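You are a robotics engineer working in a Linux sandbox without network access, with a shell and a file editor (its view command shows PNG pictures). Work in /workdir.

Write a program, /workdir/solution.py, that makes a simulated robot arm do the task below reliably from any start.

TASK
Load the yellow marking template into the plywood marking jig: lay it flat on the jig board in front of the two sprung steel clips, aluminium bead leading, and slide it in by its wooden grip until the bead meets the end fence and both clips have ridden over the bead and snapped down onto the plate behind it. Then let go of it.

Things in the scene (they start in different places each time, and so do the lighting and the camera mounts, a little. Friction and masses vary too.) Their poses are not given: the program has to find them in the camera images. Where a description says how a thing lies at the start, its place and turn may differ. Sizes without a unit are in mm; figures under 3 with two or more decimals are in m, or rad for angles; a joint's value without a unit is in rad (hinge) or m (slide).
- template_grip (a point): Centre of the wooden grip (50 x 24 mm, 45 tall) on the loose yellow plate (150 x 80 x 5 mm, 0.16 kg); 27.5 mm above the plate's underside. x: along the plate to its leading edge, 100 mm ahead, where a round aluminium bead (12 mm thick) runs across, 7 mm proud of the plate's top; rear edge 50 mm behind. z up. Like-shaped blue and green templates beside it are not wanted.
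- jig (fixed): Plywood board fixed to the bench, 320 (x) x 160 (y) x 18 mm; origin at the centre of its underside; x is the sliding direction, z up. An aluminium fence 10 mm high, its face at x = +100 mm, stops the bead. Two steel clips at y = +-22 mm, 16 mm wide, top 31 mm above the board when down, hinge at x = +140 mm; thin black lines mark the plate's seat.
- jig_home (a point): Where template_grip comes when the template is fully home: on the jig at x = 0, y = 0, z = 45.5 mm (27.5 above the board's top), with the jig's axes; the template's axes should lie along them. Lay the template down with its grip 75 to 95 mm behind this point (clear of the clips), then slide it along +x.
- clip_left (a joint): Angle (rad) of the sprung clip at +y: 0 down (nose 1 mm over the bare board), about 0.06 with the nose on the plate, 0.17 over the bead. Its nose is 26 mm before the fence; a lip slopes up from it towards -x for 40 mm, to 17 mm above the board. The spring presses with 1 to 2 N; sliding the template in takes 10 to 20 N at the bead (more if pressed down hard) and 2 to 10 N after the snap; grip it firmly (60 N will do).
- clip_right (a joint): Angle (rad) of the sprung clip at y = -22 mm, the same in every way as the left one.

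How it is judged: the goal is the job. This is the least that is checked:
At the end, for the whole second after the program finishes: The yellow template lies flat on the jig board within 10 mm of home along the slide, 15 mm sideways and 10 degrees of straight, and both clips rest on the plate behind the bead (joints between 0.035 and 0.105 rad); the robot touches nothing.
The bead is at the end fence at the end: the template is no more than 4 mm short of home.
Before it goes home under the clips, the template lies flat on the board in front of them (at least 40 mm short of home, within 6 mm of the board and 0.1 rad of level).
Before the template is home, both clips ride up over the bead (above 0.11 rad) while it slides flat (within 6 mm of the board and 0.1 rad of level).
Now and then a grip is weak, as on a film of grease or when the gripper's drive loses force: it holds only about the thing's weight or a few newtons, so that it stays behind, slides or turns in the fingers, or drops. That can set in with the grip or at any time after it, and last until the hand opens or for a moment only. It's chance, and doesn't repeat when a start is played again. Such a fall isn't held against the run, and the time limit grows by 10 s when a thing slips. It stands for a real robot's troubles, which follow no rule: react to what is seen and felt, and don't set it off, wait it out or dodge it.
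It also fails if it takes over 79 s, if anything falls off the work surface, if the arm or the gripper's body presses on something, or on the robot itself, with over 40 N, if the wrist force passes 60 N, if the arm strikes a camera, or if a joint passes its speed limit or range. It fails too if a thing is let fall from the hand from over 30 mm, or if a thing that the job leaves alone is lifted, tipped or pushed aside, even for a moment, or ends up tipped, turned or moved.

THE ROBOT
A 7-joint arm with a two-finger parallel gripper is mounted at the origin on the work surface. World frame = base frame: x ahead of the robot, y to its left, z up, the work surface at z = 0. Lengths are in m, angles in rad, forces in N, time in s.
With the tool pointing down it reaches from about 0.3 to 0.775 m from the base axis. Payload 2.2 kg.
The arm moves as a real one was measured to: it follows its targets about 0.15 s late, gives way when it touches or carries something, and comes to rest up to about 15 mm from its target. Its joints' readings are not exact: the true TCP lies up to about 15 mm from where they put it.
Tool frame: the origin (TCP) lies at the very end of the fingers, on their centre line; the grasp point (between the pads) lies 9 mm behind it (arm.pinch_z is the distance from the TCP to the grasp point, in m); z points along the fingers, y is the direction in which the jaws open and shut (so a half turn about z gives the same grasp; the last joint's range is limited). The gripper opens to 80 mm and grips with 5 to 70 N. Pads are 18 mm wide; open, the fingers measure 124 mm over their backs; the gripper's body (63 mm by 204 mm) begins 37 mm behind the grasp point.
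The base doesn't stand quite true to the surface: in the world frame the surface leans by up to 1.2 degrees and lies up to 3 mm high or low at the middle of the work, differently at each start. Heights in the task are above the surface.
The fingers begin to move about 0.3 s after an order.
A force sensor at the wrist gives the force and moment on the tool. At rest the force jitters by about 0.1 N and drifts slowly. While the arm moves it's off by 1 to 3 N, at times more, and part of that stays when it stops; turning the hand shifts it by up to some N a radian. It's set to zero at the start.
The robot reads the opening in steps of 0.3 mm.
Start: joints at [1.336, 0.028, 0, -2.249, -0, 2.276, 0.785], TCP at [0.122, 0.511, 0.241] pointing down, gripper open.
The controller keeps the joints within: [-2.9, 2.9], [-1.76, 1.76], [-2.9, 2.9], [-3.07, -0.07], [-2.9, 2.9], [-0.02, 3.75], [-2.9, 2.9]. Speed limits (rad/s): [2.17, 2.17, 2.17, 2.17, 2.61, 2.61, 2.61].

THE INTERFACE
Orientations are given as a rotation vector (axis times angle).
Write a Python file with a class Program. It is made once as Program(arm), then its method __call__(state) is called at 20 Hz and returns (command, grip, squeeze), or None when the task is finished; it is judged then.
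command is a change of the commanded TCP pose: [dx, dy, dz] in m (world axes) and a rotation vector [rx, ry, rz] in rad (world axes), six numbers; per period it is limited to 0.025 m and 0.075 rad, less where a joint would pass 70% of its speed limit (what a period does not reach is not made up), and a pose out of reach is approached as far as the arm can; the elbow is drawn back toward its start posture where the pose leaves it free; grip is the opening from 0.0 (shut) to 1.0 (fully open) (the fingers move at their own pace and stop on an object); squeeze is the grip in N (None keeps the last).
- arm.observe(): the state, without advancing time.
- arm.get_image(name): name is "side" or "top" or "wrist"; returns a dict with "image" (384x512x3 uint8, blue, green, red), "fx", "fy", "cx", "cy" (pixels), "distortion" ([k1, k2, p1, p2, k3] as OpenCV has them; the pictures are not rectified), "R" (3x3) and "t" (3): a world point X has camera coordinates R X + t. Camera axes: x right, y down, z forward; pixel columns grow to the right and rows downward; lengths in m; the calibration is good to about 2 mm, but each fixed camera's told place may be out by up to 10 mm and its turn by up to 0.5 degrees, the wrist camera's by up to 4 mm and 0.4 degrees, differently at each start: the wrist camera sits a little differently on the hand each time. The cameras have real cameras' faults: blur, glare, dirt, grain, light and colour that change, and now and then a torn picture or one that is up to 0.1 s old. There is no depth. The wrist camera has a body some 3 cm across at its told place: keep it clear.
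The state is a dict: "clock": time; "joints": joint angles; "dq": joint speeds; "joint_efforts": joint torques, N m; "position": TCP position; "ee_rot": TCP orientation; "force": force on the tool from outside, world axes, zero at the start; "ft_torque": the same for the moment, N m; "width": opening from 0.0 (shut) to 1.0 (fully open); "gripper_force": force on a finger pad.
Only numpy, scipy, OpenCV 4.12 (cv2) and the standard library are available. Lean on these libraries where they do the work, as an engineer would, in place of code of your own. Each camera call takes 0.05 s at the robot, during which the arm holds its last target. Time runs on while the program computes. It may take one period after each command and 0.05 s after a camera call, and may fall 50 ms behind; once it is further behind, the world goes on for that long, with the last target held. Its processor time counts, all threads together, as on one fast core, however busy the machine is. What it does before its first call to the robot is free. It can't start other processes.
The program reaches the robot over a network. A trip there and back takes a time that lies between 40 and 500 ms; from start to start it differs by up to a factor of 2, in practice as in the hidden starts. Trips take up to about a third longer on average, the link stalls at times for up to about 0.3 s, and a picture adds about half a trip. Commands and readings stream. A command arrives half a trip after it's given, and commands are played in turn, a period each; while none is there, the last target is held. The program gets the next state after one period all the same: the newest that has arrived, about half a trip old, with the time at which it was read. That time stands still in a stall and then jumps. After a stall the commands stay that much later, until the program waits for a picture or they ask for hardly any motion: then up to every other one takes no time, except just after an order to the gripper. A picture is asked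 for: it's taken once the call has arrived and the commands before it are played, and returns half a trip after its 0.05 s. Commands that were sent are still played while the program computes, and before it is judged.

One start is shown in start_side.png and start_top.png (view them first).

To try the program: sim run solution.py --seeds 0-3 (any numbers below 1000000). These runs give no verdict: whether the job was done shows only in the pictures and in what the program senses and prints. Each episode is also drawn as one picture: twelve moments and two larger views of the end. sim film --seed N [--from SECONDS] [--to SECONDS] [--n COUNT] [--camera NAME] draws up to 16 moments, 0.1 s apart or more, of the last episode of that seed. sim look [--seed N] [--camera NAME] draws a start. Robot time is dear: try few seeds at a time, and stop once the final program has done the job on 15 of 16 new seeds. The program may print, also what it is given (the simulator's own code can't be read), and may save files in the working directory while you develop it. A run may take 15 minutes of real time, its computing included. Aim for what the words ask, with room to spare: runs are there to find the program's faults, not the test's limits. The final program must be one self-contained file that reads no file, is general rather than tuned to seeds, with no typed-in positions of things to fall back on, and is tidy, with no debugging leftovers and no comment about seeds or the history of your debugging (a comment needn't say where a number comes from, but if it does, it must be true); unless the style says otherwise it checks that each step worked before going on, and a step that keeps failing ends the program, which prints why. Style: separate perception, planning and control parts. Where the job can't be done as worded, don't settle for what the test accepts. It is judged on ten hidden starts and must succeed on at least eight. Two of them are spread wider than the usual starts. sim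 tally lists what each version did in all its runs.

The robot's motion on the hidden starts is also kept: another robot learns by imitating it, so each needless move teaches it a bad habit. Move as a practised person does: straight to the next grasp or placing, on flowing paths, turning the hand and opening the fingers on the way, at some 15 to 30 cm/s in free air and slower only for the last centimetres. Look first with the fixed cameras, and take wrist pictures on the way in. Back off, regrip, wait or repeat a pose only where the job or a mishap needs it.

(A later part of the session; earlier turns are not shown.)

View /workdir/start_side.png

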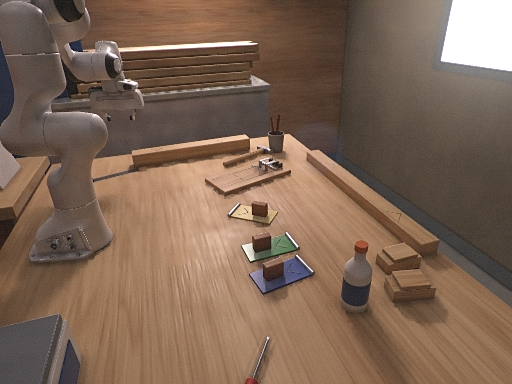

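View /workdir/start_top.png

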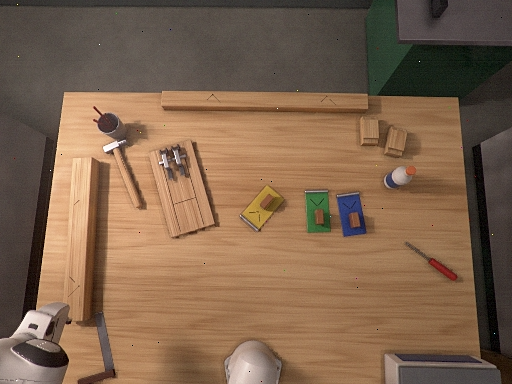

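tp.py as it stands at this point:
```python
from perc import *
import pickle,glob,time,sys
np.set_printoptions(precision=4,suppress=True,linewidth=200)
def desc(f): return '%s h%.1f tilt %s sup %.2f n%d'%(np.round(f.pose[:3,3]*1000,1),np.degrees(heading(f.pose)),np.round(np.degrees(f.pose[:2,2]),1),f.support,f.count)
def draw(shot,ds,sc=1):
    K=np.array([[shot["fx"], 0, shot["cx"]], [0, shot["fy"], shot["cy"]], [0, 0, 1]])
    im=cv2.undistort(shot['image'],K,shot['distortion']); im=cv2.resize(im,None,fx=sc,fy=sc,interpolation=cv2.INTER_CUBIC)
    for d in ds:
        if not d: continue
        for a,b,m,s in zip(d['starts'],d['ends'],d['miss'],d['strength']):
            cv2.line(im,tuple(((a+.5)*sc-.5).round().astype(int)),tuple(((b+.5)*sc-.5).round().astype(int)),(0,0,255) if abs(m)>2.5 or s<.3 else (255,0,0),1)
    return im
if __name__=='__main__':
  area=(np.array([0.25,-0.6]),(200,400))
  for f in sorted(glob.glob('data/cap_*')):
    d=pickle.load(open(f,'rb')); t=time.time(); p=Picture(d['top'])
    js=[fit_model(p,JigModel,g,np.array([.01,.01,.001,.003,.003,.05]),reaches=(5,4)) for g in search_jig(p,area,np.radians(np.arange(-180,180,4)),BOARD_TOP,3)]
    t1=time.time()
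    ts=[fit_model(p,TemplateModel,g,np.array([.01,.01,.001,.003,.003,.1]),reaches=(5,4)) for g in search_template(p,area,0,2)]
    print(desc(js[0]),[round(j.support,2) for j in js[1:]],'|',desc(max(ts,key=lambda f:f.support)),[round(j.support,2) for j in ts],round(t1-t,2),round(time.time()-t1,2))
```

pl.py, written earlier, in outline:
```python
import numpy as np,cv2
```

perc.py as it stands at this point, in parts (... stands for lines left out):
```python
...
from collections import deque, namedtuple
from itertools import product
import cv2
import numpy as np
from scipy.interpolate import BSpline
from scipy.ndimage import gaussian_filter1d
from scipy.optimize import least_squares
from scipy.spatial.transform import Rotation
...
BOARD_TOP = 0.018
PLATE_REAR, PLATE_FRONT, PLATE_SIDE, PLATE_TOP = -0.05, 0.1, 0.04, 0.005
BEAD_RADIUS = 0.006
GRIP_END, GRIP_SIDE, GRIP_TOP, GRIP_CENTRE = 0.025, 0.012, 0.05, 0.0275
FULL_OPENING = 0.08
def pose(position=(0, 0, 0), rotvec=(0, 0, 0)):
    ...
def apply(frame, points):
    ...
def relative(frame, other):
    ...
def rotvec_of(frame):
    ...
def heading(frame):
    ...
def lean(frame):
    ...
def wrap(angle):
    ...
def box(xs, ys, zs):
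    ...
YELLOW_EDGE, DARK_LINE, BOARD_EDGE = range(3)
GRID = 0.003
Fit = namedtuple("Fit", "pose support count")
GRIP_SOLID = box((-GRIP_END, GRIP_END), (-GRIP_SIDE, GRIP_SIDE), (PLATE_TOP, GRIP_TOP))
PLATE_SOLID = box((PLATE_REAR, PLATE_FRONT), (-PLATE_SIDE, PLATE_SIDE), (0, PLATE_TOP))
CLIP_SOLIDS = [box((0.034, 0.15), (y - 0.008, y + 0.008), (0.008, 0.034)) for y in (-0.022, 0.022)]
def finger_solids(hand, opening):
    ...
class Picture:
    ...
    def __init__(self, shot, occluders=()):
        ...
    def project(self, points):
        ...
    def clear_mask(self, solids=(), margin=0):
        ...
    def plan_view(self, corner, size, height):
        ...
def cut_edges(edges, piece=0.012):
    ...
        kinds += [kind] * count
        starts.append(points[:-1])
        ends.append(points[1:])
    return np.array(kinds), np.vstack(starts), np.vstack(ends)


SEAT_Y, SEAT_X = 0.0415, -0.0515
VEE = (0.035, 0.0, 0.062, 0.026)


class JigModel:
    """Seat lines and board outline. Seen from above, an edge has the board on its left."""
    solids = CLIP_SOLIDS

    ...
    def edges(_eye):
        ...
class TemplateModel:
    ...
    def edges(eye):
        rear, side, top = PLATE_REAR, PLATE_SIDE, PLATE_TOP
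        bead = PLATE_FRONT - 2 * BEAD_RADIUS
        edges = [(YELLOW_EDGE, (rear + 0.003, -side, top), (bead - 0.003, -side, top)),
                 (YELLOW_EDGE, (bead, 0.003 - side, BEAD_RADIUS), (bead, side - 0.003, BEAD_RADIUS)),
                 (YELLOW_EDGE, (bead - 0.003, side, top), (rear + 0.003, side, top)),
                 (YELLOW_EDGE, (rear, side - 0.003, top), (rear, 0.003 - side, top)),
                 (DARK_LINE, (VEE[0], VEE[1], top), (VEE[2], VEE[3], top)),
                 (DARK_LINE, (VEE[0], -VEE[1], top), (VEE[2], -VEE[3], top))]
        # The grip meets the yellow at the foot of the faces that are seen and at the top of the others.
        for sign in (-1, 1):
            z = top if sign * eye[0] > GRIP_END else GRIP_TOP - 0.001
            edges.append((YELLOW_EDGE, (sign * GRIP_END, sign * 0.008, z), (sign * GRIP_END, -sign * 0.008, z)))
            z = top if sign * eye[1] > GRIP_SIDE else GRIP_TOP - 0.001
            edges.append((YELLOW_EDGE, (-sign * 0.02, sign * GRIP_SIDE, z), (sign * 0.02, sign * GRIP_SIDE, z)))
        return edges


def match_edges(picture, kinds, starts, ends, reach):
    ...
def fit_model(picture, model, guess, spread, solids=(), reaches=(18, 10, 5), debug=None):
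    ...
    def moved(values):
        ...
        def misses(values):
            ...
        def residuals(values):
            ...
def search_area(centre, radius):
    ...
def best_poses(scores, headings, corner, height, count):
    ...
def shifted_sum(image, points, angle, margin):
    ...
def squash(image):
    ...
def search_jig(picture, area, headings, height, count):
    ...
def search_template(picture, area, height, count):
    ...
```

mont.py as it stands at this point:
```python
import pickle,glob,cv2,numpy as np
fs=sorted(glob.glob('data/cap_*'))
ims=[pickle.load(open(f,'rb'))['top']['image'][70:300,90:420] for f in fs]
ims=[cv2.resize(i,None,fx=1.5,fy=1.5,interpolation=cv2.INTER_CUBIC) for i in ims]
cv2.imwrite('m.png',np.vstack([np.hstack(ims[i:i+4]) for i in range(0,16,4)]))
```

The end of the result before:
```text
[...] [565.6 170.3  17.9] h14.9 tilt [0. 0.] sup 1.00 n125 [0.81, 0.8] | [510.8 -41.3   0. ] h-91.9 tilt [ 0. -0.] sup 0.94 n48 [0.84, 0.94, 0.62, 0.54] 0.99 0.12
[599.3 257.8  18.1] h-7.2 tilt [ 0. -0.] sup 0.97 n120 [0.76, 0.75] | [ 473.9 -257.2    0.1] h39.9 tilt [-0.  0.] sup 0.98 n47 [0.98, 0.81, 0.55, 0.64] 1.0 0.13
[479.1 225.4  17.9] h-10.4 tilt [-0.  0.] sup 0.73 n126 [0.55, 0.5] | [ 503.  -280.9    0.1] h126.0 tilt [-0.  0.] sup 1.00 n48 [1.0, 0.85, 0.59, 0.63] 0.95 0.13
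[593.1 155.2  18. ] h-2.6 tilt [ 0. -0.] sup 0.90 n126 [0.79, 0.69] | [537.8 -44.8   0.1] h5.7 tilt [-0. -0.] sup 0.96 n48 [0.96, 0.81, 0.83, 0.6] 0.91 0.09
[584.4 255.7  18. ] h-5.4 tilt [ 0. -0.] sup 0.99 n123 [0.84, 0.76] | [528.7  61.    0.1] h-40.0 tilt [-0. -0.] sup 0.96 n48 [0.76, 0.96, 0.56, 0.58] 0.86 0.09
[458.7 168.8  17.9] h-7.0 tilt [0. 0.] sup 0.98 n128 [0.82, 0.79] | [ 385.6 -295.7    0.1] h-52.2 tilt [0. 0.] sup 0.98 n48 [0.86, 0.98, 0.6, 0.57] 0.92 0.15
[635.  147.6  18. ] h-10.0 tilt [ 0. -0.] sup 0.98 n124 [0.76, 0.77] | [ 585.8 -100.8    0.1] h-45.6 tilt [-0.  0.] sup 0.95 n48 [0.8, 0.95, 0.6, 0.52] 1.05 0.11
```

```bash
cd /workdir; cat > tw.py <<'E'
from tp import *
rows=[];R=[]
for f in ['ex/569159.pkl','ex/556294.pkl']:
    log,pics=pickle.load(open(f,'rb')); t,j=pics[0][2:4]; P={p[0]:p for p in pics}
    row=[]
    for tag in ['jig0','jig1','t0','t1','t2','t3']:
        _,shot,_,st,_=P[tag]; hand=pose(st['position'],st['ee_rot']); t0=time.time()
        p=Picture(shot,finger_solids(hand,st['width'])); d={}
        if tag[0]=='j':
            g=search_jig(p,search_area(j[1:3],0.04),j[3]+np.radians(np.arange(-6,7,2)),BOARD_TOP,1)[0]
            fit=fit_model(p,JigModel,g,np.array([.01,.01,.01,.02,.02,.05]),debug=d); J=fit.pose
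        else:
            fs=[]
            for g in search_template(p,search_area(t[1:3],0.05),0,1):
                d={}; fs.append((fit_model(p,TemplateModel,g,np.array([.01,.01,.01,.02,.02,.1]),debug=d),d))
            print([round(x[0].support,2) for x in fs],end=''); fit,d=max(fs,key=lambda x:x[0].support)
        print(tag,desc(fit),round(time.time()-t0,2))
        if tag in('jig1','t1','t2'): row.append(draw(shot,[d],1.3))
        if tag in('jig1','t1'):
            # plan view in the object frame, 0.25 mm a pixel
            z=0 if tag[0]=='j' else .005; x0,y0=(-.17,-.09) if tag[0]=='j' else (-.1,-.09)
            H=p.projection@fit.pose@np.array([[.00025,0,x0],[0,.00025,y0],[0,0,z],[0,0,1]])
            v=cv2.warpPerspective(p.channels,H,(1200,720),flags=cv2.INTER_CUBIC|cv2.WARP_INVERSE_MAP)[...,1]
            if tag[0]=='j':
                pr=v[:,100:700].mean(1); print(' lines y',y0*1000+.25*(150+pr[150:250].argmin()),y0*1000+.25*(480+pr[480:560].argmin()),' x',x0*1000+.25*(400+v[230:490,400:550].mean(0).argmin()), 'edges',y0*1000+.25*np.diff(pr[:100]).argmax(),y0*1000+.25*(620+np.diff(pr[620:]).argmin()),x0*1000+.25*np.abs(np.diff(v[100:600,:80].mean(0))).argmax())
            else:
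                for x in (45,50,55,60,65): 
                    c=v[:,int((x+100)*4)]; print(' vee',x,y0*1000+.25*(230+c[230:350].argmin()),y0*1000+.25*(370+c[370:490].argmin()))
            R.append(cv2.normalize(v,None,0,255,cv2.NORM_MINMAX).astype(np.uint8))
    rows.append(np.hstack(row))
cv2.imwrite('m.png',np.vstack(rows)); cv2.imwrite('m0.png',np.vstack([np.hstack(R[:2]),np.hstack(R[2:])]))
E
python3 tw.py
```

View /workdir/m.png

View /workdir/m0.png

```text
jig0 [577.9 151.   32.7] h-12.1 tilt [-0.5 -0.2] sup 0.98 n102 0.06
jig1 [578.  150.9  32.7] h-12.1 tilt [-0.6 -0.1] sup 0.97 n104 0.05
 lines y -42.0 41.75  x -51.5 edges -80.0 80.0 -159.75
[0.65, 0.83]t0 [564.8 -81.4  13.7] h-153.1 tilt [0.4 1.3] sup 0.83 n46 0.06
[0.71, 0.87]t1 [564.3 -79.6  15.2] h-153.7 tilt [-0.8  1.1] sup 0.87 n46 0.06
 vee 45 -4.25 5.75
 vee 50 -7.25 9.5
 vee 55 -12.0 14.25
 vee 60 -16.5 17.75
 vee 65 -21.0 21.25
[0.73, 0.84]t2 [565.  -78.5  13.5] h-153.6 tilt [-0.6  1.5] sup 0.84 n38 0.06
[0.61, 0.84]t3 [565.6 -77.8  12.9] h-153.9 tilt [-0.  -0.1] sup 0.84 n19 0.06
jig0 [488.1 296.   25.3] h7.1 tilt [-1.  -0.3] sup 0.93 n97 0.05
jig1 [488.2 296.1  25.5] h7.3 tilt [-1.3 -0.2] sup 0.95 n101 0.04
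 lines y -41.5 41.75  x -51.5 edges -80.25 79.75 -158.5
[0.73, 0.85]t0 [ 556.5 -266.7    8.3] h-173.8 tilt [0.  1.7] sup 0.85 n46 0.06
[0.73, 0.83]t1 [ 556.3 -266.9    8.4] h-173.5 tilt [-0.1  1.6] sup 0.83 n46 0.06
 vee 45 -5.5 5.25
 vee 50 -7.25 7.75
 vee 55 -12.0 12.25
 vee 60 -17.0 18.5
 vee 65 -21.25 21.0
[0.74, 0.82]t2 [ 557.4 -266.5    7.6] h-173.4 tilt [-0.5  1. ] sup 0.82 n45 0.06
[0.6, 0.79]t3 [ 558.2 -266.4    6.3] h-173.5 tilt [-1.7  0.2] sup 0.79 n25 0.07
```

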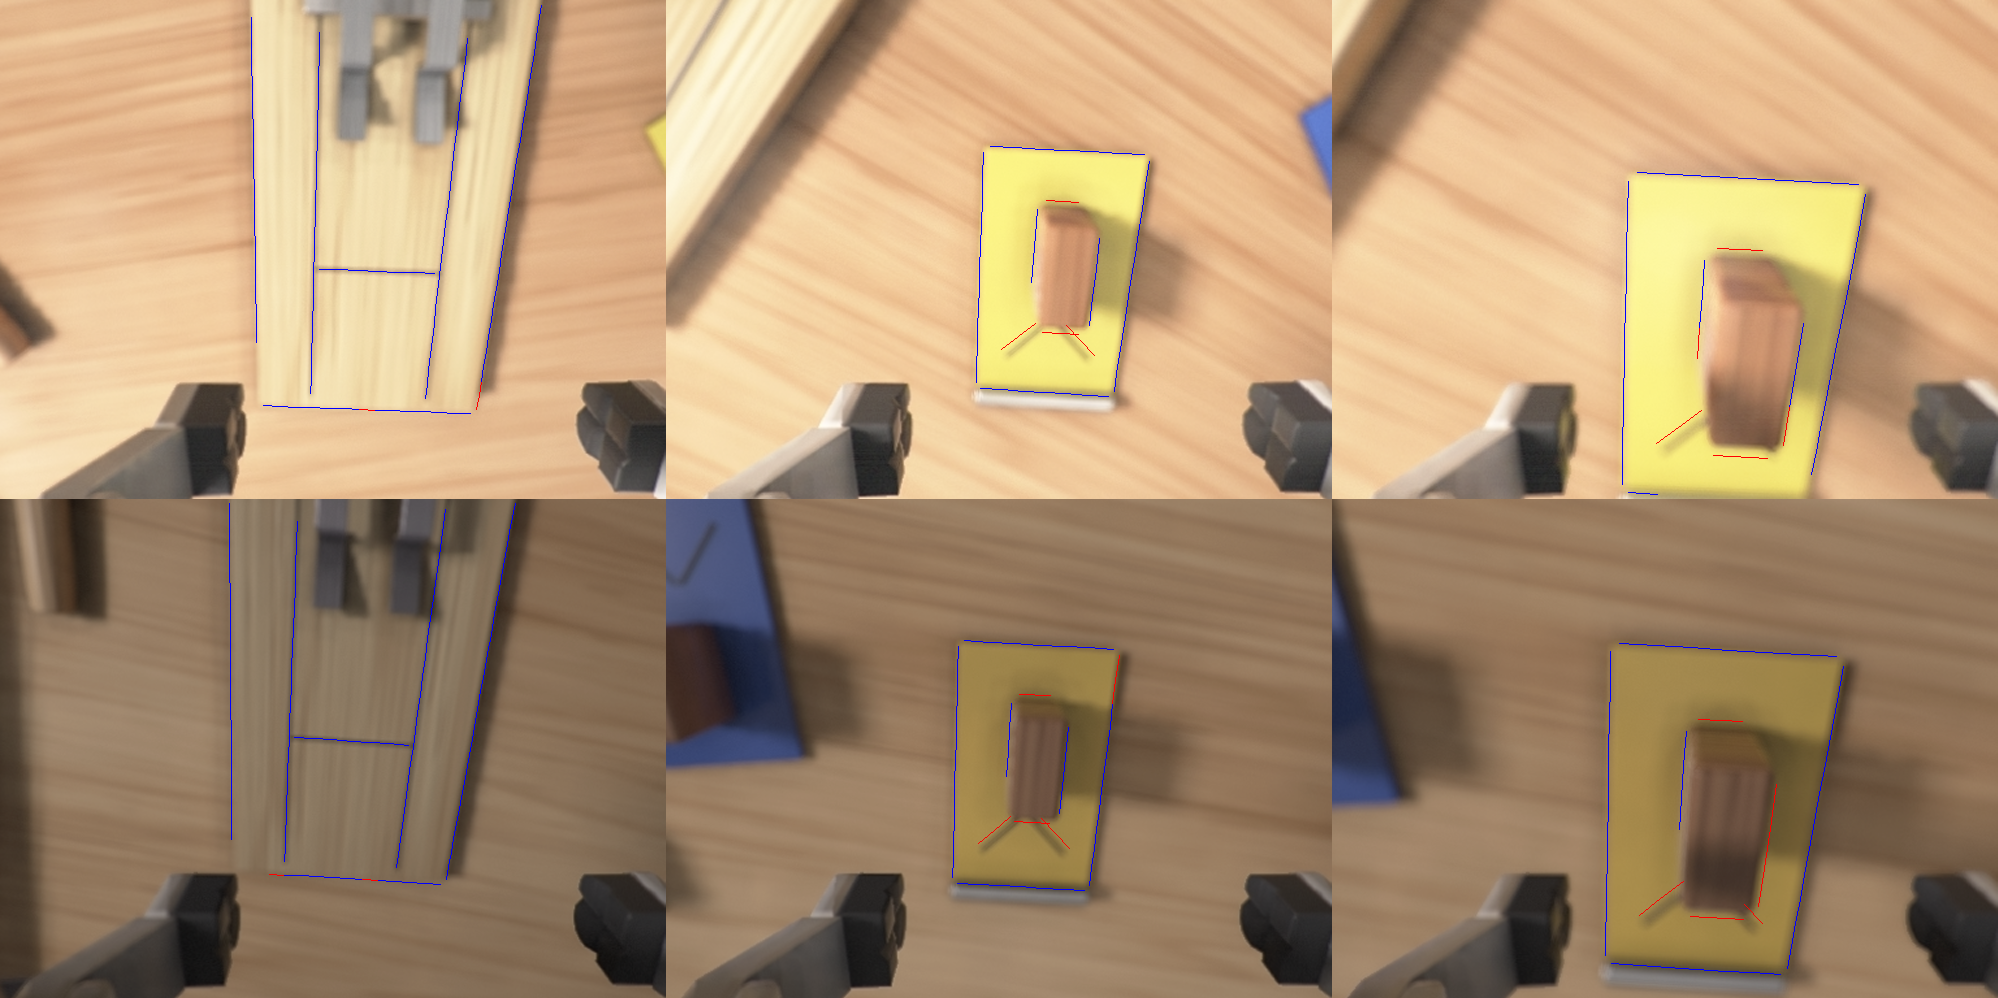

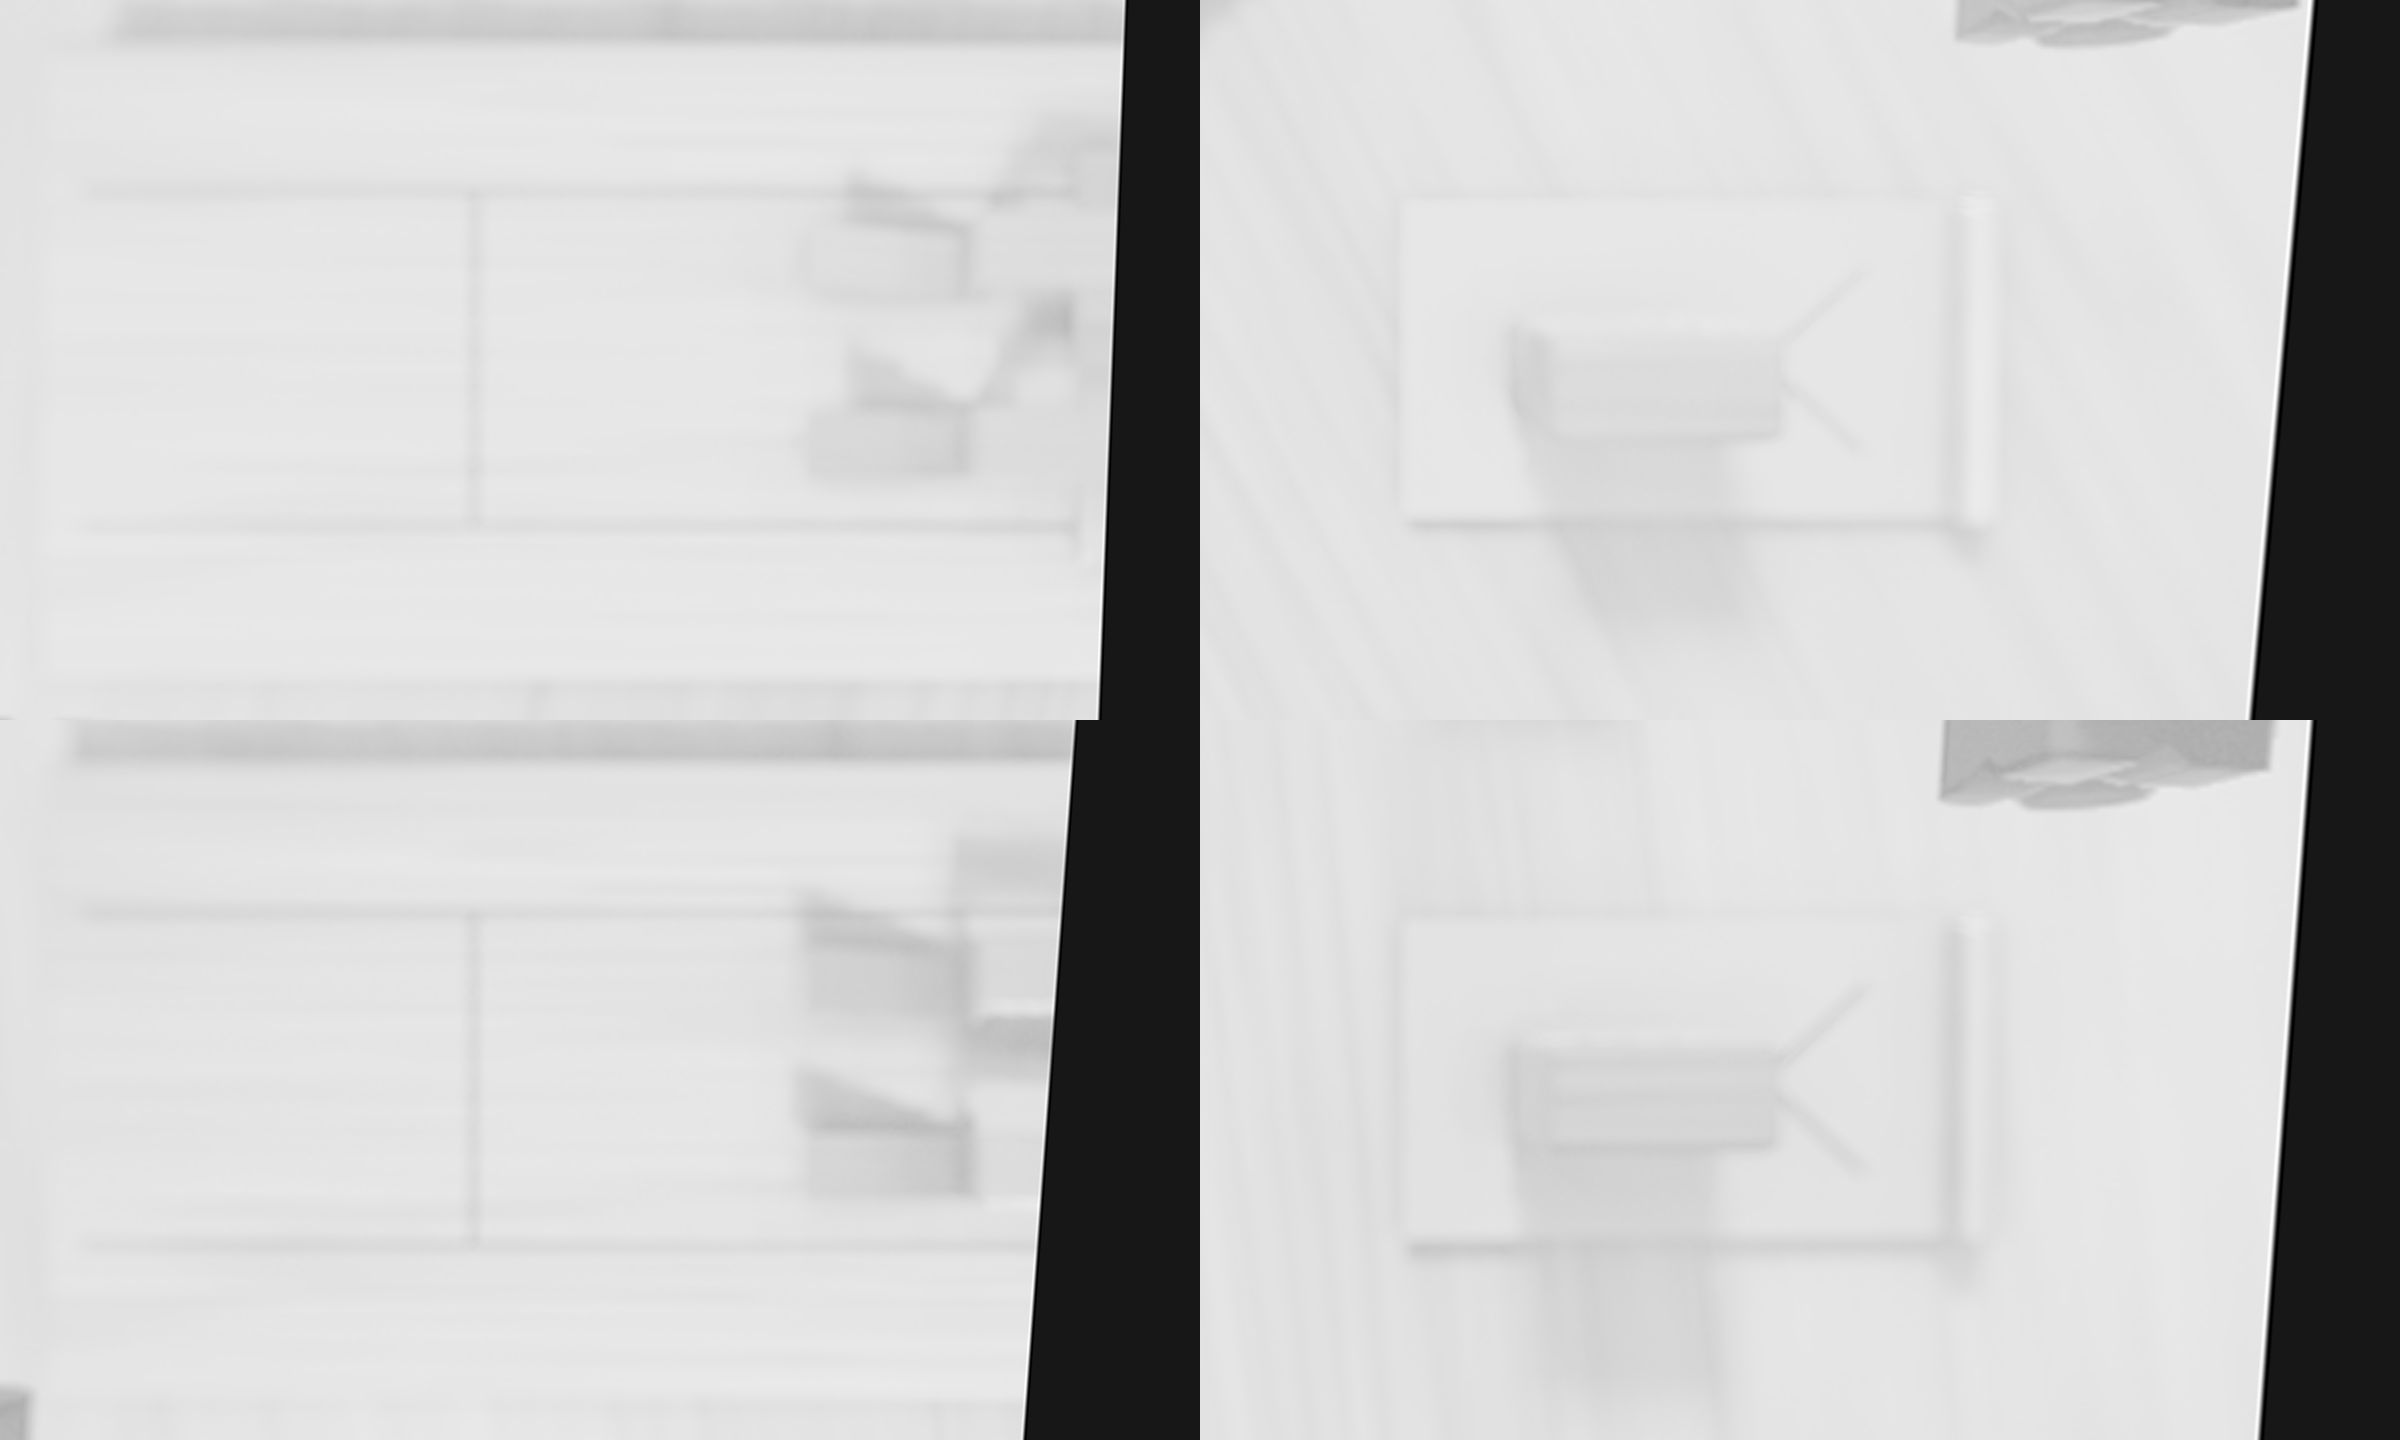

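```bash
cd /workdir; python3 - <<'E'
s=open('perc.py').read()
s=s.replace("VEE = (0.035, 0.0, 0.062, 0.026)","VEE = (0.042, 0.002, 0.065, 0.0215)")
s=s.replace("""        for sign in (-1, 1):
            z = top if sign * eye[0] > GRIP_END else GRIP_TOP - 0.001
            edges.append((YELLOW_EDGE, (sign * GRIP_END, sign * 0.008, z), (sign * GRIP_END, -sign * 0.008, z)))
            z = top if sign * eye[1] > GRIP_SIDE else GRIP_TOP - 0.001
            edges.append((YELLOW_EDGE, (-sign * 0.02, sign * GRIP_SIDE, z), (sign * 0.02, sign * GRIP_SIDE, z)))
""","""        rounding = 0.0012
        for sign in (-1, 1):
            x, y = sign * (GRIP_END - rounding), sign * (GRIP_SIDE - rounding)
            z = top + rounding if sign * eye[0] > GRIP_END else GRIP_TOP - rounding
            edges.append((YELLOW_EDGE, (x, sign * 0.008, z), (x, -sign * 0.008, z)))
            z = top + rounding if sign * eye[1] > GRIP_SIDE else GRIP_TOP - rounding
            edges.append((YELLOW_EDGE, (-sign * 0.02, y, z), (sign * 0.02, y, z)))
""")
open('perc.py','w').write(s)
E
cat > th.py <<'E'
from tp import *
from pl import plot
rows=[]
for k,f in enumerate(['ex/569159.pkl','ex/556294.pkl']):
    log,pics=pickle.load(open(f,'rb')); t,j=pics[0][2:4]; P={p[0]:p for p in pics}
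    def pic(tag):
        _,shot,_,st,_=P[tag]; hand=pose(st['position'],st['ee_rot']); return Picture(shot,finger_solids(hand,st['width'])),hand,shot
    p,h,_=pic('jig1'); J=fit_model(p,JigModel,search_jig(p,search_area(j[1:3],0.04),j[3]+np.radians(np.arange(-6,7,2)),BOARD_TOP,1)[0],np.array([.01,.01,.01,.02,.02,.05])).pose
    p,h,_=pic('t1'); fs=[fit_model(p,TemplateModel,g,np.array([.01,.01,.01,.02,.02,.1])) for g in search_template(p,search_area(t[1:3],0.05),0,1)]; print([desc(x) for x in fs]); T=max(fs,key=lambda x:x.support).pose
    p,h,_=pic('g'); held=relative(h,T); print('held',held[:3,3]*1000)
    held=pose(held[:3,3]*(1,0,1),(0,np.pi,0))
    row=[]
    for tag in ['lift','h1','h2','down','home','end']:
        p,h,shot=pic(tag); d={};e={}
        g=h@held if tag!='end' else J
        ft=fit_model(p,TemplateModel,g,np.array([.006,.004,.005,.02,.03,.05]),debug=d,solids=[apply(J,s) for s in CLIP_SOLIDS] if tag in('home','end') else [])
        fj=fit_model(p,JigModel,J,np.array([.004,.004,.002,.007,.007,.015]),solids=[apply(ft.pose,PLATE_SOLID),apply(ft.pose,GRIP_SOLID)],debug=e)
        print(tag,'T/guess',desc(Fit(relative(g,ft.pose),*ft[1:])),'| J',desc(Fit(relative(J,fj.pose),*fj[1:])),'| rel',desc(Fit(relative(fj.pose,ft.pose),0,0)))
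        if tag in('h1','h2','home','end'): row.append(draw(shot,[d,e]))
    rows.append(np.hstack(row))
    L=[l[0] for l in log if (12 if k==0 else 16)<l[0]['clock']<(27 if k==0 else 33)]; tt=[l['clock'] for l in L]
    g=lambda n:np.array([l[n] for l in L]); R=Rotation.from_rotvec(g('ee_rot'))
    plot([('z',tt,g('position')[:,2]),('F',tt,g('force')),('T tool',tt,R.inv().apply(g('ft_torque')))],'p%d.png'%k)
cv2.imwrite('m.png',np.vstack(rows)); cv2.imwrite('m0.png',np.vstack([cv2.imread('p0.png'),cv2.imread('p1.png')]))
for f in sorted(glob.glob('data/cap_*')):
    d=pickle.load(open(f,'rb')); c=d['wrist']; st=d['st']; R=Rotation.from_rotvec(st['ee_rot']); g=c['image'].mean(2).astype(np.float32)
    print(np.round(1000*R.inv().apply(-c['R'].T@c['t']-st['position']),1), 275+np.diff(g[275:320,162:180].mean(1)).argmin(), 275+np.diff(g[275:320,460:478].mean(1)).argmin(),170+np.diff(g[352:362,170:205].mean(0)).argmax())
E
python3 th.py
```

View /workdir/m.png

View /workdir/m0.png

```text
['[530.2 -96.3  15.9] h26.3 tilt [-0.3  0.6] sup 0.73 n45', '[564.3 -79.5  15.7] h-153.7 tilt [-0.5  0.2] sup 0.93 n46']
held [-6.4411  9.0673 12.7095]
lift T/guess [-0.1  1.5 -4.8] h0.6 tilt [-0.4  0.1] sup 1.00 n13 | J [ 0.  -2.9 -0.3] h0.3 tilt [-0. -0.] sup 1.00 n7 | rel [  34.9 -218.2   67.8] h-137.4 tilt [ 0.6 -0. ] sup 0.00 n0
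h1 T/guess [-0.3  1.7 -5.2] h0.6 tilt [-0.1  0.2] sup 1.00 n14 | J [ 3.7  2.  -0.9] h0.5 tilt [-0.1 -0. ] sup 1.00 n33 | rel [-78.4   8.3  64.8] h0.6 tilt [1.9 1.2] sup 0.00 n0
h2 T/guess [-0.5  1.4 -4.2] h0.4 tilt [-0.2  0.2] sup 1.00 n13 | J [ 3.1  3.  -1.8] h0.3 tilt [-0.2 -0. ] sup 0.97 n33 | rel [-82.6   3.2  25.8] h0.7 tilt [1.5 1.3] sup 0.00 n0
down T/guess [-0.1  0.9 -2.9] h0.2 tilt [-0.4  0.2] sup 1.00 n13 | J [ 2.5  4.1 -1.4] h0.3 tilt [-0.1 -0.1] sup 0.96 n27 | rel [-80.3   3.6   1.9] h0.5 tilt [0.4 0.8] sup 0.00 n0
home T/guess [-1.3  1.2 -4.7] h-0.1 tilt [-1.2  0.1] sup 0.93 n14 | J [-0.   3.4 -0.6] h0.4 tilt [-0.  -0.1] sup 0.64 n33 | rel [ 2.2  7.4 -1.2] h-0.2 tilt [4.  1.9] sup 0.00 n0
end T/guess [ 2.8  2.4 -1.6] h0.7 tilt [ 0.1 -0. ] sup 0.20 n30 | J [ 0.6  2.4 -0.6] h0.9 tilt [-0.1 -0. ] sup 0.75 n35 | rel [ 2.2 -0.  -1. ] h-0.2 tilt [ 0.2 -0. ] sup 0.00 n0
['[ 518.7 -271.1    9.5] h6.3 tilt [-0.   0.6] sup 0.75 n48', '[ 556.4 -266.9    8.9] h-173.7 tilt [-0.2  0.7] sup 0.92 n48']
held [ 2.6403  2.1117 19.2392]
lift T/guess [-1.1  0.8 -3.8] h-3.5 tilt [ 1.1 -0.2] sup 0.94 n17 | J [0. 0. 0.] h0.0 tilt [-0. -0.] sup 0.00 n0 | rel [   4.6 -568.3   68.5] h-179.8 tilt [-0.4 -0.1] sup 0.00 n0
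h1 T/guess [-1.2  1.1 -3.3] h-3.4 tilt [0.9 0.2] sup 0.89 n17 | J [-1.3  0.5 -0. ] h-0.0 tilt [-0. -0.] sup 0.59 n31 | rel [-96.   -6.4  71.9] h-1.3 tilt [2.5 0.5] sup 0.00 n0
h2 T/guess [-1.   1.8 -2.5] h-3.6 tilt [0.8 0.1] sup 0.89 n17 | J [-1.5  1.2 -1. ] h-0.1 tilt [-0.1  0. ] sup 0.64 n29 | rel [-98.  -7.  28.] h-0.9 tilt [3.5 0.7] sup 0.00 n0
down T/guess [ 0.3  0.6 -3.6] h-0.1 tilt [-1.5  0.1] sup 0.92 n17 | J [-2.4  2.9 -2.3] h0.5 tilt [-0.3 -0. ] sup 0.88 n24 | rel [-95.1  -9.3   0.3] h1.4 tilt [0.4 0.6] sup 0.00 n0
home T/guess [ 0.2  0.1 -2.6] h-0.7 tilt [-1.4  0. ] sup 0.90 n17 | J [ 0.   1.5 -1.1] h0.0 tilt [-0.1 -0.1] sup 0.80 n15 | rel [-2.9  0.2  0.8] h0.8 tilt [2.6 1.1] sup 0.00 n0
end T/guess [-1.2  1.1  2.5] h0.5 tilt [-1.7  0.8] sup 0.69 n33 | J [0.9 1.9 1. ] h0.5 tilt [-0.1 -0. ] sup 0.61 n33 | rel [-2.2 -0.7  1.5] h-0.1 tilt [-1.6  0.8] sup 0.00 n0
[ 67.7 -16.7 -92.2] 292 291 183
[ 67.7 -16.7 -92.2] 290 289 170
[ 67.7 -16.6 -92.2] 292 292 180
[ 67.7 -16.7 -92.2] 277 276 177
[ 67.7 -16.7 -92.2] 275 275 178
[ 67.7 -16.7 -92.2] 286 286 177
[ 67.7 -16.7 -92.2] 290 289 179
[ 67.7 -16.7 -92.2] 286 285 172
[ 67.7 -16.7 -92.2] 290 289 171
[ 67.7 -16.6 -92.2] 287 287 181
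[ 67.7 -16.7 -92.2] 288 288 171
[ 67.7 -16.7 -92.2] 290 291 182
[ 67.7 -16.7 -92.2] 288 289 182
[ 67.7 -16.7 -92.2] 285 285 173
[ 67.7 -16.7 -92.2] 291 290 181
[ 67.7 -16.7 -92.2] 287 286 183
```

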